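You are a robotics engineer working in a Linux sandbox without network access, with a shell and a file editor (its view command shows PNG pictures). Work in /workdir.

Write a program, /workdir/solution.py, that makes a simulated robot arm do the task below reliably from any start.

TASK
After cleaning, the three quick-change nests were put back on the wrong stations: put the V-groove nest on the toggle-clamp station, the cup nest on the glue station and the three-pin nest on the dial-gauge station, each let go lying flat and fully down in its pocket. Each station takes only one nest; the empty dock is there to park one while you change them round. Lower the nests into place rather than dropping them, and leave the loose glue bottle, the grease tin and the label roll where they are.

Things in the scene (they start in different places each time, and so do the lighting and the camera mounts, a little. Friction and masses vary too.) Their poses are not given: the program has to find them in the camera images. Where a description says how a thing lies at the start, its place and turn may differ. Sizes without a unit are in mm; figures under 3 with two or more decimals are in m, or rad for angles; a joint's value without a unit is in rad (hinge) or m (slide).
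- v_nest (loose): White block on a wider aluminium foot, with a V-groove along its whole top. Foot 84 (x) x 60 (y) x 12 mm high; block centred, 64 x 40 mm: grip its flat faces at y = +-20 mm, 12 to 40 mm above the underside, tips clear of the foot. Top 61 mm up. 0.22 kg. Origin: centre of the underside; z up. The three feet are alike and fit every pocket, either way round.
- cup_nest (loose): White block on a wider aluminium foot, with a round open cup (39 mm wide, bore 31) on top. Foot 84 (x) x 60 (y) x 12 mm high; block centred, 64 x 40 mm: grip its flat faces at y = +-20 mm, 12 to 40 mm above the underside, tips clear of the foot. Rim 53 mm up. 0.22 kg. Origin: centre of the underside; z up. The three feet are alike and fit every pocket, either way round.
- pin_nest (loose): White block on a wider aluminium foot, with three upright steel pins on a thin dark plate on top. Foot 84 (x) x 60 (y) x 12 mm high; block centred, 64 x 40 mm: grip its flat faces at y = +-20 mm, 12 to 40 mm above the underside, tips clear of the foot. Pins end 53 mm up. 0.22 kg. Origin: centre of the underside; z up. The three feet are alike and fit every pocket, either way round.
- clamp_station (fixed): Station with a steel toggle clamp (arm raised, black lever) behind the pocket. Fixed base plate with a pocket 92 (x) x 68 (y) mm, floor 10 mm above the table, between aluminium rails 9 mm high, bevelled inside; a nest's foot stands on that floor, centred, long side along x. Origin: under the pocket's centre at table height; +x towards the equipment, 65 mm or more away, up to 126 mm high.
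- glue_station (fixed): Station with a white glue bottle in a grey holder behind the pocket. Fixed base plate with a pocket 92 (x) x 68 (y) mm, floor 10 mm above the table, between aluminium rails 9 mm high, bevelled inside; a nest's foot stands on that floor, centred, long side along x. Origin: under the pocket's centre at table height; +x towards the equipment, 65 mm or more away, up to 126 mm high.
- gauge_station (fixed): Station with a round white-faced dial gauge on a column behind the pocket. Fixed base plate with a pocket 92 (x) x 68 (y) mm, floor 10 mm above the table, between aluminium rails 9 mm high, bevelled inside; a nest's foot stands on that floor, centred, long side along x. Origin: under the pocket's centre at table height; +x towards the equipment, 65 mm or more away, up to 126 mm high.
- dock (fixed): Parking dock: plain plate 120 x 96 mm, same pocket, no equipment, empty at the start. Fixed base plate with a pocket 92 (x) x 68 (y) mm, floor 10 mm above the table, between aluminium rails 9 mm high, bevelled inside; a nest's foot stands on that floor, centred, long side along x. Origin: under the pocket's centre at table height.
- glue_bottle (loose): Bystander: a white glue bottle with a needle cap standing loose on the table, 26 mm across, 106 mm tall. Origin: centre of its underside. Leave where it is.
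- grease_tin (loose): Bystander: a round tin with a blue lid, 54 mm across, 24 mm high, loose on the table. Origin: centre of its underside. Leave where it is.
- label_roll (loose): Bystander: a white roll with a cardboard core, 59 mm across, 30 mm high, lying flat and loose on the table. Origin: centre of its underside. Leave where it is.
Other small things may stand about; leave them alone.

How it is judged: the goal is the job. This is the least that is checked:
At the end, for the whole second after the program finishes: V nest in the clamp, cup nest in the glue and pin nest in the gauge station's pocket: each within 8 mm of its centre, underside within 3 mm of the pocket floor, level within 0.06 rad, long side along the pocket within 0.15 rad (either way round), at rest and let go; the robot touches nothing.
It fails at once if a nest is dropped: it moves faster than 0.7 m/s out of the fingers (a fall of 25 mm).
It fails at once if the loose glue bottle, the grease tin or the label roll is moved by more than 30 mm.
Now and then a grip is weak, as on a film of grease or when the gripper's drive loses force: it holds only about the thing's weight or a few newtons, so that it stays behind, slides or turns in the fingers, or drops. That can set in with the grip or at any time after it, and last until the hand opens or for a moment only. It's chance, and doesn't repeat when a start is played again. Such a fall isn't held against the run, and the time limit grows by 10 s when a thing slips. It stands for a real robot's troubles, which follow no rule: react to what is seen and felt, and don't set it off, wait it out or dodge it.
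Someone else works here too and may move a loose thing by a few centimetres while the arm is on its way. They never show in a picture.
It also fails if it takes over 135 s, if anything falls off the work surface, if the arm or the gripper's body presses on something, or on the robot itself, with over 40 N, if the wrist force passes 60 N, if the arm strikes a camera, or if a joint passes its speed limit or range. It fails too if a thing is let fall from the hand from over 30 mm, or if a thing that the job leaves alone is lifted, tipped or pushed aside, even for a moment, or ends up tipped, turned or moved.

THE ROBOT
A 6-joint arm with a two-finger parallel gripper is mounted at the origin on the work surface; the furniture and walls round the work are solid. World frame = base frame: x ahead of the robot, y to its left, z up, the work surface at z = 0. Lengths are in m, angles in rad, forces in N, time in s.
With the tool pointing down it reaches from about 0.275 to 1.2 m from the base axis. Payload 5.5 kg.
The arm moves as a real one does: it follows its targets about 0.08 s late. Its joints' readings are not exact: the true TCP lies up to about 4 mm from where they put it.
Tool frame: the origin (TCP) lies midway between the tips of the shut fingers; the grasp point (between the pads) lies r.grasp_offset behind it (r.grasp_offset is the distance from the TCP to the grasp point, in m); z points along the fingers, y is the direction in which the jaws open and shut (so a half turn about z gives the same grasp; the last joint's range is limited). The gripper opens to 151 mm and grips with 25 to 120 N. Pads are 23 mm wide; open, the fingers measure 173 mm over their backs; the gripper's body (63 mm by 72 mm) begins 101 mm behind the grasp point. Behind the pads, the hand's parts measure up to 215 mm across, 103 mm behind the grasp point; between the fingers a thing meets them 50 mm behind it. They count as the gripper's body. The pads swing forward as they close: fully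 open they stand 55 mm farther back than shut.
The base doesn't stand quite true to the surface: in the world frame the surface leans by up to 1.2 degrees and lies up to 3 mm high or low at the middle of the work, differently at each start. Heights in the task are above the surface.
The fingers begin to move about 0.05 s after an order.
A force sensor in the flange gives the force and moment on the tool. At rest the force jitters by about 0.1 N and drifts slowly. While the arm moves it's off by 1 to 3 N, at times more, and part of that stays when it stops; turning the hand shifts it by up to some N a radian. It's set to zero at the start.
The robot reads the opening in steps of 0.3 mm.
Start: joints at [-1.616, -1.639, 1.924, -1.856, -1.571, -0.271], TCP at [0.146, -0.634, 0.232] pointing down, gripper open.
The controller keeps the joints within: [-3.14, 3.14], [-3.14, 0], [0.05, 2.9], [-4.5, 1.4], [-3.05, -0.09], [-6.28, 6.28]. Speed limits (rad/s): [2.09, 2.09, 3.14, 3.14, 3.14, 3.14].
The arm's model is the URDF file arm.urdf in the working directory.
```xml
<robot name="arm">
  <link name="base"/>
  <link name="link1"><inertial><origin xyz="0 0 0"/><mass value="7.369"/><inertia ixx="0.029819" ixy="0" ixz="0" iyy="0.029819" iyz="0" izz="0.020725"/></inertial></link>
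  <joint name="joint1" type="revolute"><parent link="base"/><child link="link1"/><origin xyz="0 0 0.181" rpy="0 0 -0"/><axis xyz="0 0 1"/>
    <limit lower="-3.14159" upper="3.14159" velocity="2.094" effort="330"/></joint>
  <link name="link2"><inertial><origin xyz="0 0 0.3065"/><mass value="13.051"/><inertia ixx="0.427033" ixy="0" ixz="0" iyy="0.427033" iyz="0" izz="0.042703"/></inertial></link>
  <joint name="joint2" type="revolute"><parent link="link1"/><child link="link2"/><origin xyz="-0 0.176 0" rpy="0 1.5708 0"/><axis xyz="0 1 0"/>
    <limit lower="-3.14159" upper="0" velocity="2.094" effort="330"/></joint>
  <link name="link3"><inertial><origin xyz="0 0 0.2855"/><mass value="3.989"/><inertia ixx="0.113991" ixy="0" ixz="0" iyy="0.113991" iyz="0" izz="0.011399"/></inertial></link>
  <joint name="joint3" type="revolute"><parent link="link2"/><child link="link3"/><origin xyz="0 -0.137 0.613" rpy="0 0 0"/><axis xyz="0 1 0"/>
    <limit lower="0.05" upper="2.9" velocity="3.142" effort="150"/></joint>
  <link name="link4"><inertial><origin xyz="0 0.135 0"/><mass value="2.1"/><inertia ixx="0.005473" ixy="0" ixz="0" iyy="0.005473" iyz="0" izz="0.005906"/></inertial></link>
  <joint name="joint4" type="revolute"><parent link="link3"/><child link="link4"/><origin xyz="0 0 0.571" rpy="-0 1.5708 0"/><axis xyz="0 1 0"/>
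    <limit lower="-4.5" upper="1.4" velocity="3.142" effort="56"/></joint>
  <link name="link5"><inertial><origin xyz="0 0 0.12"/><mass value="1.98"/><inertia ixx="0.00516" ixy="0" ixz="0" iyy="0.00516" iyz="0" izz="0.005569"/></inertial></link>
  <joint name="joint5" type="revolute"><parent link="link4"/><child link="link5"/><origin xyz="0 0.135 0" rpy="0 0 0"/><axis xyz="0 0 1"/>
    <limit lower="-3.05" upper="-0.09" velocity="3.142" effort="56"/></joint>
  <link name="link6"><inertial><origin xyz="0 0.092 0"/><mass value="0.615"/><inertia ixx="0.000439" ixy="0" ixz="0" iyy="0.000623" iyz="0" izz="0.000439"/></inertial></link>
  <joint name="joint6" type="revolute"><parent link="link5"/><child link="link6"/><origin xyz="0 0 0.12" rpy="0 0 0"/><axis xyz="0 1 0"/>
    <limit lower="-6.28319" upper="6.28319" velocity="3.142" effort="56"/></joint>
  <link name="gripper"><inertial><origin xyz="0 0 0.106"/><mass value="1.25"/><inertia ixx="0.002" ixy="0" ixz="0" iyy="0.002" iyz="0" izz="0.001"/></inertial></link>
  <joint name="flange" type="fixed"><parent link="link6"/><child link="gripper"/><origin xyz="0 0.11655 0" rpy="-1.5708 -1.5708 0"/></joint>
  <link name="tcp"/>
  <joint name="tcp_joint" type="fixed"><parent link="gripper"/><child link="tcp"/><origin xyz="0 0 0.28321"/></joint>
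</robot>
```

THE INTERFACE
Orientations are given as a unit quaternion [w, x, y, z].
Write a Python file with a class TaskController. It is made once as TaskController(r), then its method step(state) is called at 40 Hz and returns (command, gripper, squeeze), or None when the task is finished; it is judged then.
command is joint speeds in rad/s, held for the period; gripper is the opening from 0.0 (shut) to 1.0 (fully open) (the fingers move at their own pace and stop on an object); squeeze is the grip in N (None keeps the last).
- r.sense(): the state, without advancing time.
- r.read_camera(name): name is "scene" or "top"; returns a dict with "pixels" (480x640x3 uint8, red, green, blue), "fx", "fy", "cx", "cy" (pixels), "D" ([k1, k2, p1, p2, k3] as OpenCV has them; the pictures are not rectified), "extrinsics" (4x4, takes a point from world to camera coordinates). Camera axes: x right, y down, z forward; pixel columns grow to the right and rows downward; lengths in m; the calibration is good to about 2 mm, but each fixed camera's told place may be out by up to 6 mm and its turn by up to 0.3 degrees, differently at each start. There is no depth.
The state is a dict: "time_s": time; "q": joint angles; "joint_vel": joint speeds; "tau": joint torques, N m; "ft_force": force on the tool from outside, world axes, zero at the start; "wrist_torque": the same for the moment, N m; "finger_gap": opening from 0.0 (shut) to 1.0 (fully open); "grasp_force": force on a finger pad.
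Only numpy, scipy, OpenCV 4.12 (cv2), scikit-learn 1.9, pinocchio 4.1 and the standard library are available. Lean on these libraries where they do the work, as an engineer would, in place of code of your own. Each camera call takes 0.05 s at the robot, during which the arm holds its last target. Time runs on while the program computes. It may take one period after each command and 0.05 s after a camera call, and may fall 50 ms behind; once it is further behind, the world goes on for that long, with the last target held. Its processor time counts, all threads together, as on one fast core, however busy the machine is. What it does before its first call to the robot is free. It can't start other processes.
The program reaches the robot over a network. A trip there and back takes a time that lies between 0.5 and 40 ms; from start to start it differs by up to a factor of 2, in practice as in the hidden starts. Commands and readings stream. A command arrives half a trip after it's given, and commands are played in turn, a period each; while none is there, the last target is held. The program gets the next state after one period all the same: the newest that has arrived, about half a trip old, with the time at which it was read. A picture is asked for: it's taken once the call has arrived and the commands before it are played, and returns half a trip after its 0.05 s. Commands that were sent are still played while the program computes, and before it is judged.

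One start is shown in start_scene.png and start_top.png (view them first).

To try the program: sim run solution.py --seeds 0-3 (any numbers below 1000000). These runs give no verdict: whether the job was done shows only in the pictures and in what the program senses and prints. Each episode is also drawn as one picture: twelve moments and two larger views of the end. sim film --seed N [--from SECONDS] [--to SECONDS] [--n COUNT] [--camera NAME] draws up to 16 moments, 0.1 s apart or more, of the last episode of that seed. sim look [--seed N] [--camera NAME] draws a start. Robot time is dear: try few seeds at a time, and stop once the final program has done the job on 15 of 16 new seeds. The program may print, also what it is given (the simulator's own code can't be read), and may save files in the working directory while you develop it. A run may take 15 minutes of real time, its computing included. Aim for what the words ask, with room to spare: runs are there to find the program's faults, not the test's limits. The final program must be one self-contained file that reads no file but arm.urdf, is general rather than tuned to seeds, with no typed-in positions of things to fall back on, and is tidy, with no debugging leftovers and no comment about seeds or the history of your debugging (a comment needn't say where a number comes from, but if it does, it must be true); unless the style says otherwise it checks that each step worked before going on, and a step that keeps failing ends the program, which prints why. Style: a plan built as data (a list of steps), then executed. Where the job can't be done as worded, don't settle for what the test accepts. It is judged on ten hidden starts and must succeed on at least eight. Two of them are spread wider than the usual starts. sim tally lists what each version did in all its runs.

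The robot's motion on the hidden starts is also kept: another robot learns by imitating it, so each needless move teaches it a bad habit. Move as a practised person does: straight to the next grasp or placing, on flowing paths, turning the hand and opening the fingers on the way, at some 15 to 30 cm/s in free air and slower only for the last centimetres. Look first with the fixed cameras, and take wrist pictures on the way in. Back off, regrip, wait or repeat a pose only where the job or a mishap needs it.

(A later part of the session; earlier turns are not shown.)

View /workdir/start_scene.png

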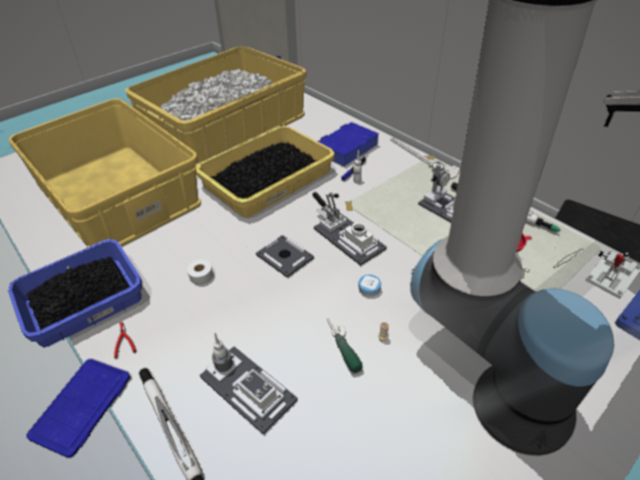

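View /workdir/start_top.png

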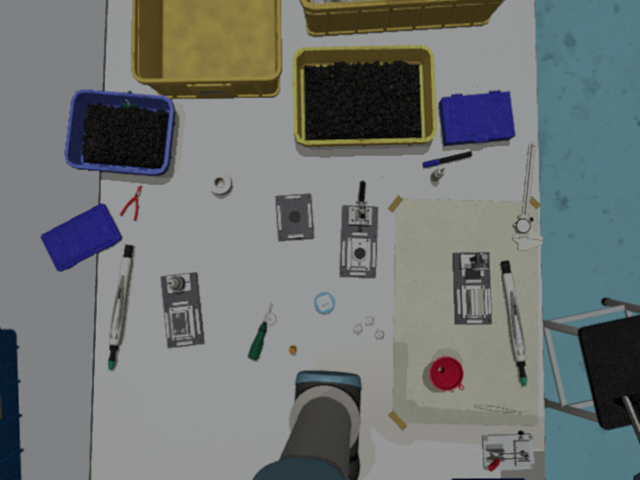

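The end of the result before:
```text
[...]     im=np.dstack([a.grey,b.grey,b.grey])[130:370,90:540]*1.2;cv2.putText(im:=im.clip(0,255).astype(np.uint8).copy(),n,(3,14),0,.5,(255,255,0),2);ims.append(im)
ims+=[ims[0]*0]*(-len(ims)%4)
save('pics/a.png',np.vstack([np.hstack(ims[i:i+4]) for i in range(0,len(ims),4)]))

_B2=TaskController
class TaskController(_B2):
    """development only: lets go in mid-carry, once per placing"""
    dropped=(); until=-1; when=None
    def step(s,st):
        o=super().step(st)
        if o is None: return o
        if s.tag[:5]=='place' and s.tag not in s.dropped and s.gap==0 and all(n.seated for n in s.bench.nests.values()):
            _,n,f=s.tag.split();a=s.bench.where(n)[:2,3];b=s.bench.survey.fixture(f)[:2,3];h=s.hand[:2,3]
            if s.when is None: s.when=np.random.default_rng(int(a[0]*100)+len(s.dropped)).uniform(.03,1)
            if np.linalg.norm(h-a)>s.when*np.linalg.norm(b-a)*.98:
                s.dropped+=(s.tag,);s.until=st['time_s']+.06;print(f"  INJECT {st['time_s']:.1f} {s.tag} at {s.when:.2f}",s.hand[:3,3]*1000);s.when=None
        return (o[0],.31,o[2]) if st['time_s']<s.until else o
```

```bash
cd /workdir && PYTHONPATH=dev python3 - <<'E'
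import pickle,cv2,numpy as np
for n in (17,18,19,20,24,25):
    d=pickle.load(open(f'data/drop{n}.pkl','rb'));p=d['pics']
    print(n,len(p),type(p[0]), (p[0].keys() if isinstance(p[0],dict) else [type(x) for x in p[0]]))
E
cat dev/t2.py | head -30; PYTHONPATH=dev:. python3 dev/moved.py drop17 drop18 drop19 drop20 drop24 drop25
```

View /workdir/pics/a.png

```text
import os,sys; sys.path.insert(0,'/workdir/dev');sys.path.insert(0,'/workdir'); os.chdir('/workdir')
from u import load,save
import solution as S
from solution import *
import time,pickle
np.set_printoptions(precision=2,suppress=True,linewidth=200)
arm=Arm();finder=PocketFinder()
def pics(d,cams=None):
    cams=cams or {c:Camera(c,d[c][0]) for c in CAMERAS}
    b=arm.balls(d['state']['q'],min(d['state']['finger_gap'],1)*.151)
    return [Picture(cams[c],d[c][0]['pixels'],d['state']['q'],b) for c in CAMERAS]
def show(p,bodies,S=4,H=70,W=140):
    p.misfit(bodies,True);L=draw(p.camera,p.window,p.scenery+bodies)@p.light
    im=np.hstack([p.grey*(.7+.3*p.mask),L]);o=np.zeros((H,W));o[:im.shape[0],:im.shape[1]]=im[:H,:W]
    return cv2.resize(o*1.2,None,fx=S,fy=S,interpolation=cv2.INTER_CUBIC).clip(0,255).astype(np.uint8)
def rep(self,name,score,patches):
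    n=self.nests[name];print('    ',name,n.fixture,n.status,round(score,2),[p.camera.name for p in patches],n.offset[:3,3]*1000,round(np.degrees(heading(n.offset)),1))
if __name__=='__main__':
  Workbench.report=rep
  for s in range(12):
    P=pics(load(s));t=time.process_time();B=Workbench(arm,finder,P);print(s,round(time.process_time()-t,2),len(B.survey.sighted),B.survey.state[:21]*1000)
Traceback (most recent call last):
  File "<stdin>", line 1, in <module>
ModuleNotFoundError: No module named 'cv2'
Traceback (most recent call last):
  File "/workdir/dev/moved.py", line 1, in <module>
    from t2 import *
  File "/workdir/dev/t2.py", line 2, in <module>
    from u import load,save
  File "/workdir/dev/u.py", line 1, in <module>
    import pickle,numpy as np,cv2
ModuleNotFoundError: No module named 'cv2'
```

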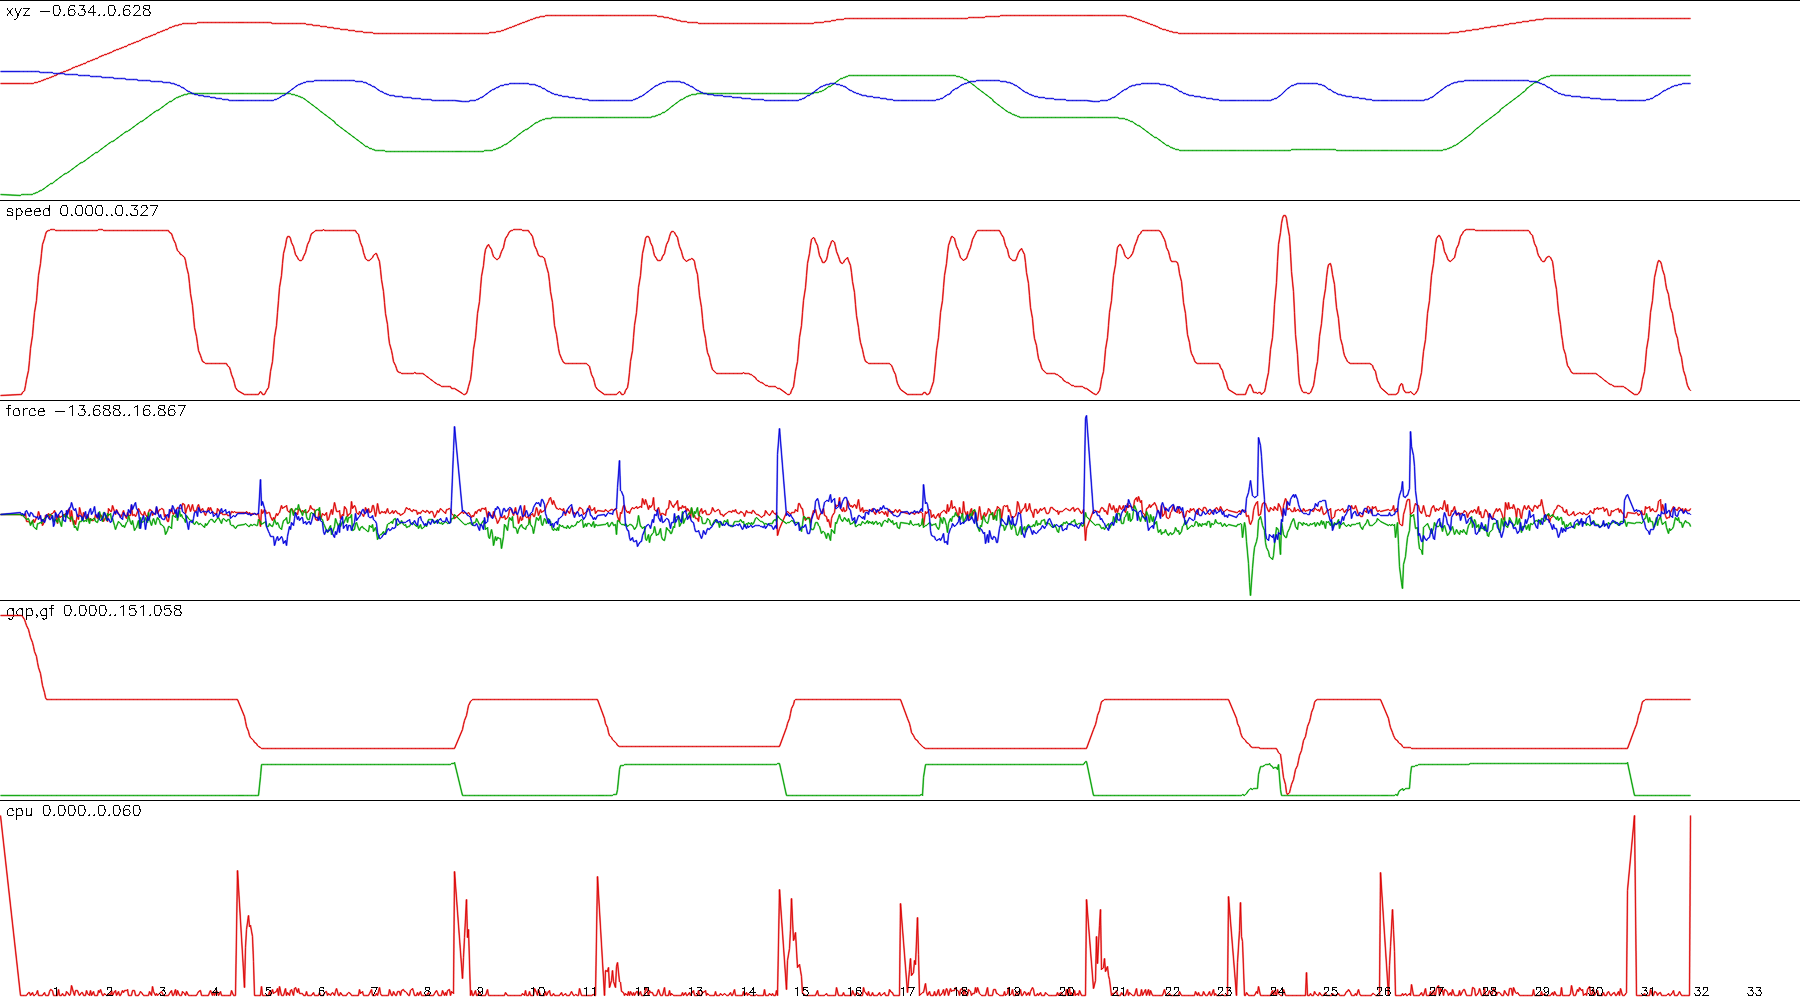

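```bash
cd /workdir && python3 dev/moved.py drop17 drop18 drop19 drop20 drop24 drop25; python3 - <<'E'
import pickle,cv2,numpy as np
for n in (17,18,19,20,24,25):
    d=pickle.load(open(f'data/drop{n}.pkl','rb'));out=[]
    for p in d['pics']:
        px=p['top'][0]['pixels'].astype(int)
        m=((px[...,2]-px[...,0])>45).astype(np.uint8); m[:200]=0;m[330:]=0;m[:,:250]=0;m[:,400:]=0
        cs,_=cv2.findContours(m,cv2.RETR_EXTERNAL,cv2.CHAIN_APPROX_NONE)
        c=[cv2.minEnclosingCircle(k) for k in cs]; c=[k for k in c if 8.5<k[1]<12]
        out.append(f"{p['state']['time_s']:.0f}s:"+(f"({c[0][0][0]:.1f},{c[0][0][1]:.1f})" if c else "-"))
    print(n,' '.join(out))
E
```

View /workdir/pics/a.png

```text
17 0s:- 3s:- 7s:- 10s:- 14s:- 18s:- 21s:- 24s:- 28s:- 29s:-
18 0s:(321.3,312.5) 3s:(321.3,312.5) 7s:(321.3,312.5) 10s:- 14s:(321.3,312.5) 17s:(321.3,312.5) 20s:- 23s:(271.0,323.5) 26s:(320.5,312.0) 30s:- 33s:- 35s:- 39s:(321.3,312.5) 41s:- 46s:(321.3,312.5) 50s:- 53s:- 56s:(269.5,323.5) 57s:(261.0,323.0)
19 0s:(334.5,304.5) 4s:(334.5,304.5) 7s:- 10s:(334.5,304.5) 15s:(334.5,304.5) 17s:(333.5,304.0) 21s:(334.5,304.5) 24s:- 27s:(333.5,304.0) 29s:(332.0,303.0)
20 0s:(368.9,290.0) 3s:(368.1,290.9) 7s:(368.9,290.0) 11s:(368.9,290.0) 15s:(368.2,291.2) 16s:(368.9,290.1) 19s:- 22s:(368.9,290.0) 24s:- 28s:(368.9,290.0) 31s:- 32s:-
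24 0s:- 4s:- 6s:- 11s:- 16s:- 19s:- 23s:- 27s:(370.5,324.0) 31s:- 32s:-
25 0s:(320.5,297.2) 3s:(320.5,297.0) 7s:(320.7,297.1) 12s:(320.7,297.1) 15s:(320.7,297.0) 18s:- 21s:(320.7,297.0) 25s:(318.5,294.9) 29s:(318.4,294.9) 31s:-
```

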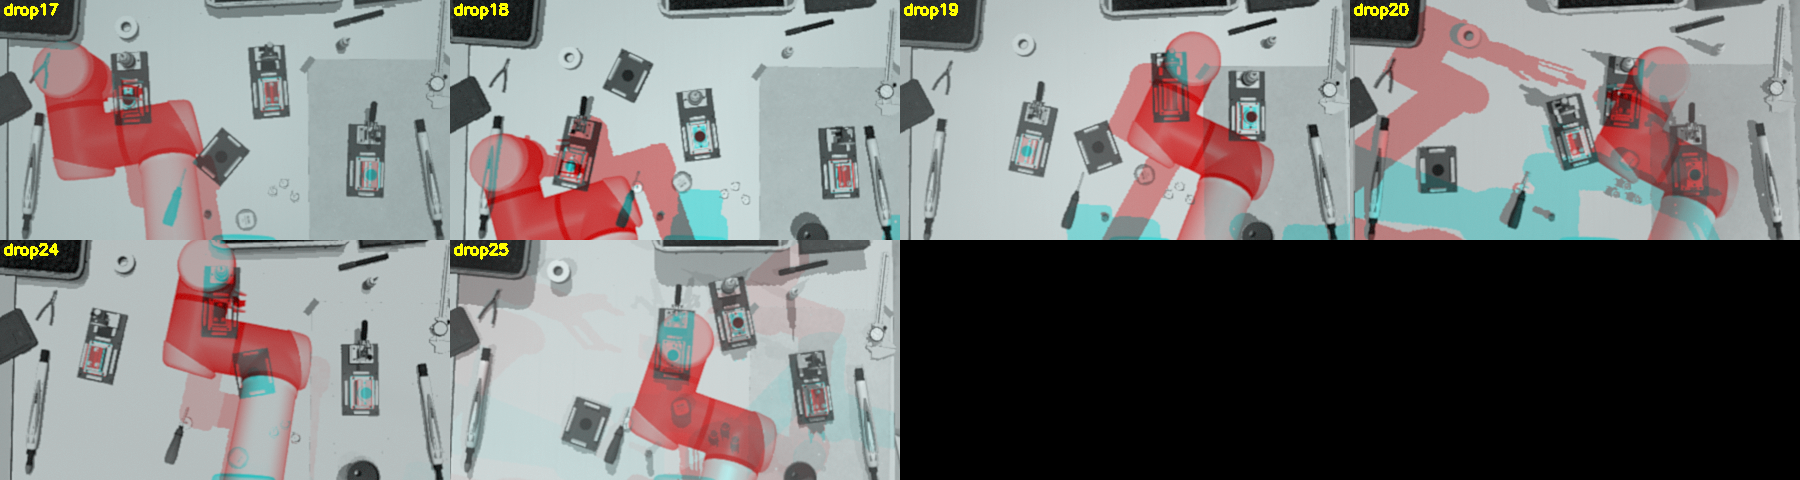

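```bash
cd /workdir && sim film --seed 25 --from 21.5 --to 26 --n 16 --camera scene; python3 dev/dump.py drop25 21 26 | awk 'NR%6==1' | cut -c1-170
```

```text
picture: /workdir/pics/part_3_25.png
21.0 place c [-4.6  2.7 26.3] [ 0.96  1.92 -0.03] 38.9 31.1 [ 633.  -147.4   33.2] 32.6
21.15 place c [1.3 0.1 7.3] [-0.31 -0.63  0.  ] 38.9 29.0 [ 633.  -147.5   33.4] 32.5
21.408 pick v_ [-0.   0.4  0.2] [ 0.   -0.04 -0.  ] 65.3 0.0 [ 632.2 -147.    32.5] 34.2
21.558 pick v_ [ 0.3  0.2 -1.5] [ 0.02 -0.05  0.01] 87.6 0.0 [ 631.9 -146.9   37.3] 51.0
21.708 pick v_ [ 1.   0.8 -0.7] [-0.03 -0.09 -0.  ] 87.9 0.0 [ 631.7 -147.2   59.8] 86.8
21.858 pick v_ [ 0.2 -0.9  0.9] [-0.07 -0.29  0.02] 87.9 0.0 [ 628.3 -146.5   97.6] 121.2
22.008 pick v_ [2.  0.8 2.4] [-0.01 -0.34 -0.  ] 87.9 0.0 [ 610.7 -139.9  128.3] 141.4
22.158 pick v_ [1.  1.2 1.4] [-0.1   0.08 -0.01] 87.9 0.0 [ 577.5 -127.1  144.6] 147.5
22.308 pick v_ [1.1 0.7 1.6] [-0.51  0.53  0.06] 87.9 0.0 [ 542.4 -113.7  147.8] 147.7
22.458 pick v_ [ 0.9  2.2 -0.8] [-0.9   0.68  0.07] 87.9 0.0 [ 513.6 -102.6  147.6] 147.7
22.608 pick v_ [-0.9  1.9  1.4] [-1.29  0.8   0.06] 87.9 0.0 [487.3 -92.4 147.4] 147.7
22.758 pick v_ [ 1.6 -1.   1.2] [-1.63  0.87  0.05] 87.9 0.0 [461.5 -82.5 147.3] 147.7
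22.908 pick v_ [ 1.1 -0.6  0.5] [-2.01  0.86  0.04] 87.9 0.0 [434.3 -72.1 147.3] 147.6
23.058 pick v_ [ 1.7  0.6 -0.5] [-2.31  0.7  -0.02] 87.9 0.0 [402.9 -60.  146.5] 143.2
23.208 pick v_ [ 0.5 -1.1  0. ] [-2.59  0.76  0.17] 87.9 0.0 [365.2 -45.5 138.7] 125.7
23.358 pick v_ [-1.  -0.7 -0.4] [-2.49  0.76  0.33] 87.9 0.0 [339.6 -35.3 117.1] 93.3
23.508 pick v_ [0.4 0.  1.9] [-2.77  0.67  0.05] 87.9 0.0 [334.5 -32.   81.7] 56.9
23.658 pick v_ [ 0.4  0.2 -0.6] [-2.94  0.71  0.03] 87.9 0.0 [336.2 -23.6  50.9] 40.7
23.808 pick v_ [-0.   1.3  0.2] [-2.67  0.65  0.05] 87.9 0.0 [338.8 -13.   39.2] 35.5
23.958 pick v_ [-0.2 -0.3  0.9] [-2.66  0.63  0.04] 87.9 0.0 [340.8  -5.7  34.2] 31.0
24.108 pick v_ [0.7 0.2 0.9] [-2.63  0.63  0.05] 87.9 0.0 [342.7   1.4  29.7] 26.5
24.258 pick v_ [0.1 0.  0.8] [-2.65  0.63  0.04] 87.9 0.0 [344.6   8.7  25.2] 22.1
24.408 pick v_ [0.7 0.7 1.2] [-2.43  0.56  0.08] 87.9 0.3 [346.2  15.1  21.3] 20.1
24.675 pick v_ [0.6 0.3 0.4] [-2.64  0.64  0.05] 74.2 0.0 [346.7  16.9  20.1] 20.1
24.825 pick v_ [0.5 0.1 0.4] [-2.63  0.64  0.05] 68.3 0.0 [346.7  16.9  20.1] 20.1
24.975 place v [ 0.2 -0.6  4.9] [-1.23  0.22  0.14] 64.0 25.7 [346.8  16.9  20.2] 20.9
25.125 place v [ 0.4  0.5 -4.6] [-3.81  0.95  0.08] 63.7 26.7 [346.6  17.   23.4] 34.4
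25.275 place v [ 1.3  0.7 -4.4] [-3.83  0.96  0.08] 63.7 26.7 [346.6  17.1  42.7] 68.0
25.425 place v [ 0.1  1.4 -3.5] [-3.6   0.9   0.06] 63.7 26.7 [346.7  16.9  80.6] 112.6
25.575 place v [-0.7  1.1 -2. ] [-3.48  0.91  0.14] 63.7 26.7 [347.   16.6 125.3] 156.7
25.725 place v [-2.1  0.3 -5. ] [-3.49  1.04  0.28] 63.7 26.7 [353.8  16.2 167.4] 191.6
25.875 place v [-0.3  0.2 -1.5] [-3.33  0.79  0.05] 63.7 26.7 [373.5  14.8 197.1] 209.2
```

View /workdir/pics/part_3_25.png

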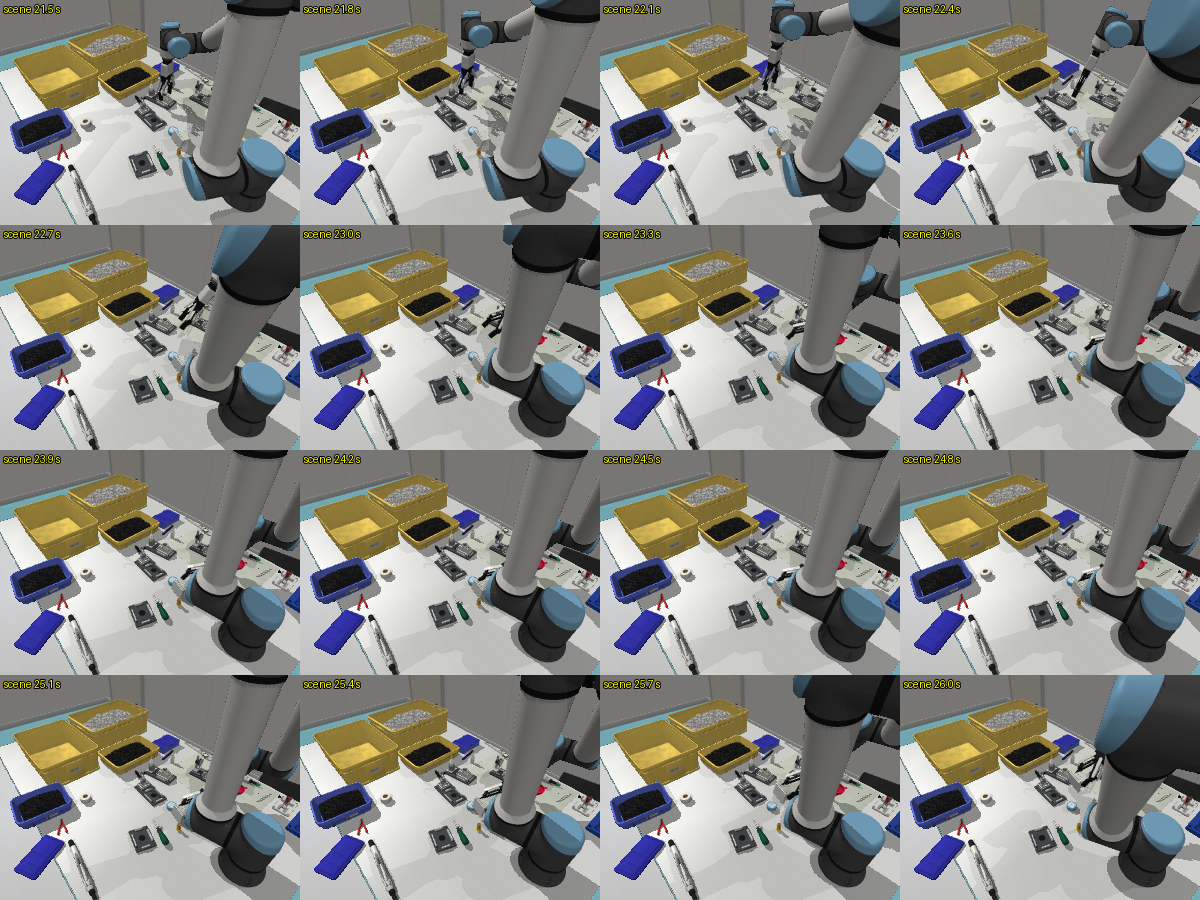

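```bash
cd /workdir && python3 - <<'E'
import pickle,cv2,numpy as np
rows=[]
for n,(u,v) in {17:(335,348),18:(321,312),19:(334,304),20:(369,290)}.items():
    d=pickle.load(open(f'data/drop{n}.pkl','rb'));ims=[]
    for p in d['pics']:
        c=cv2.resize(p['top'][0]['pixels'][v-30:v+30,u-30:u+30,::-1],(180,180),interpolation=cv2.INTER_CUBIC).copy()
        cv2.drawMarker(c,(90,90),(0,0,255),0,10);cv2.putText(c,f"{n} {p['state']['time_s']:.0f}s",(2,14),0,.5,(0,0,255),1);ims.append(c)
    ims+=[ims[0]*0]*(-len(ims)%10)
    rows+=[np.hstack(ims[i:i+10]) for i in range(0,len(ims),10)]
cv2.imwrite('pics/a.png',np.vstack(rows))
E
md5sum solution.py; sim tally --help 2>&1 | head
```

View /workdir/pics/a.png

```text
86f35c8c9c5e49ab042471f0fa787e4f  solution.py
usage: sim tally [-h] [program]

positional arguments:
  program

options:
  -h, --help  show this help message and exit
```

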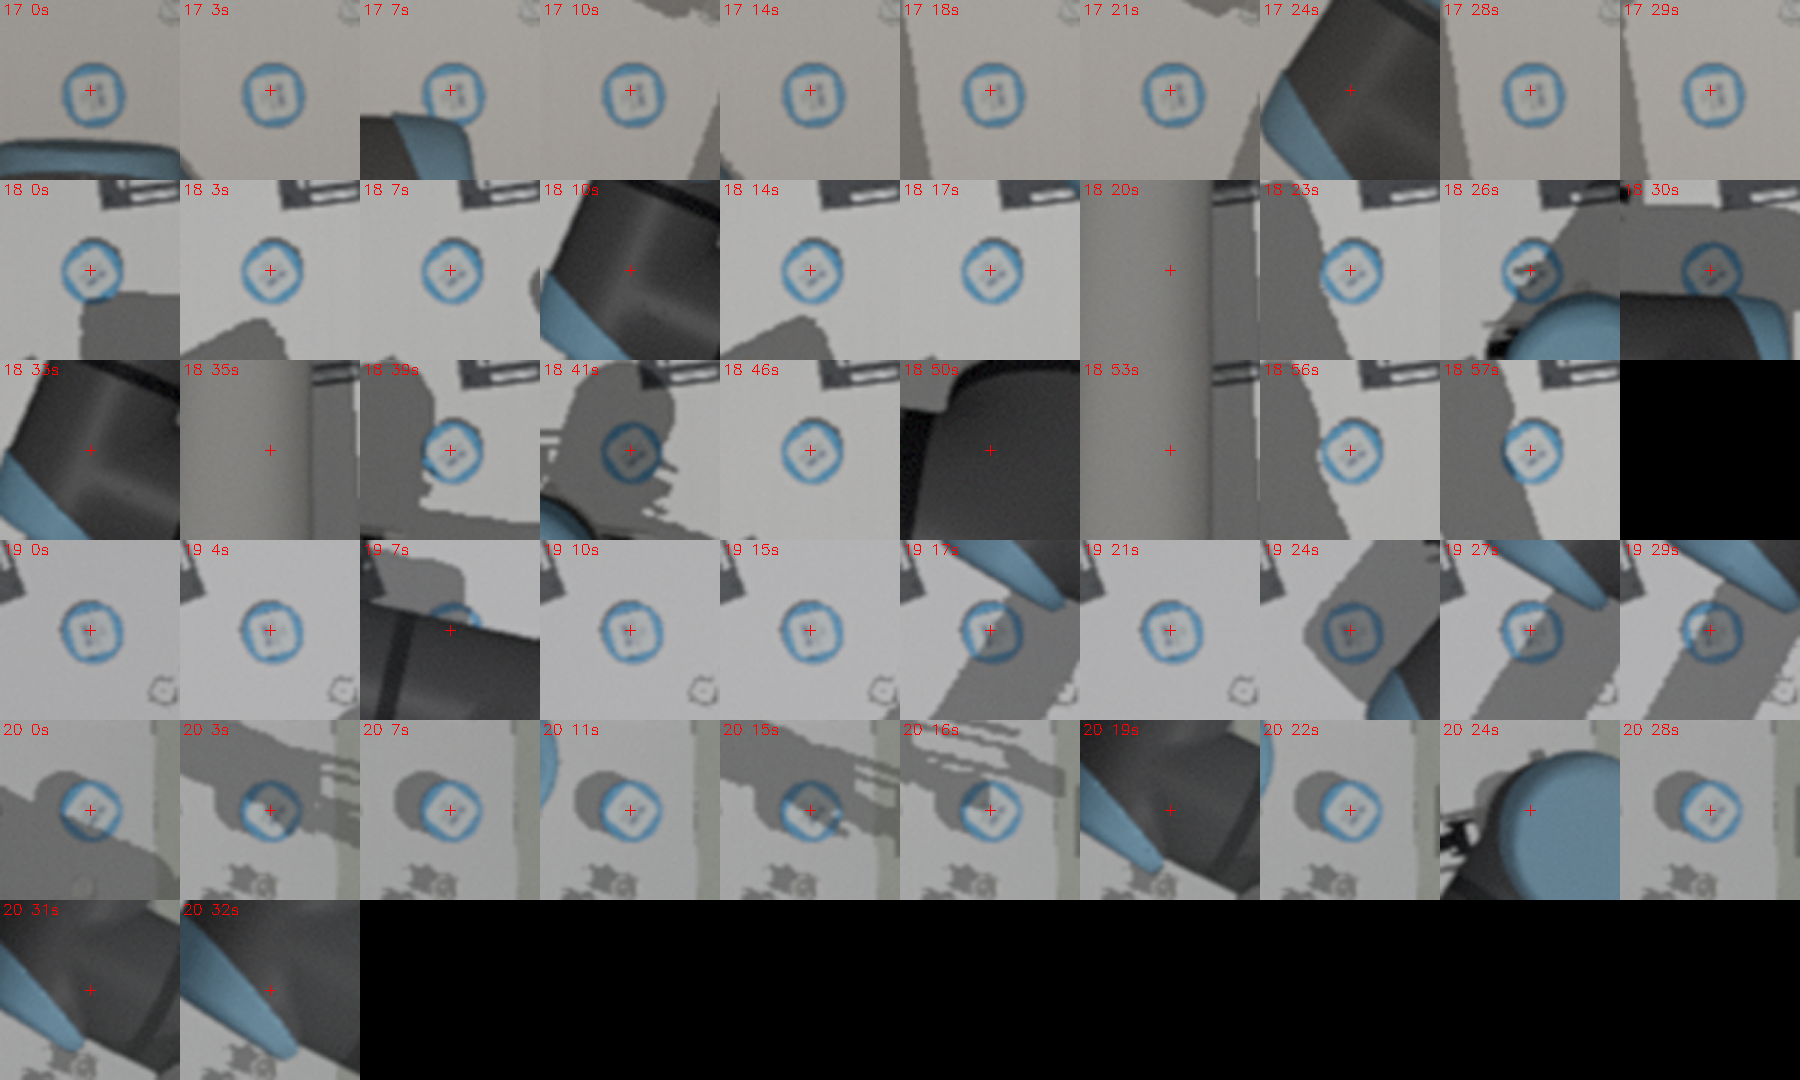

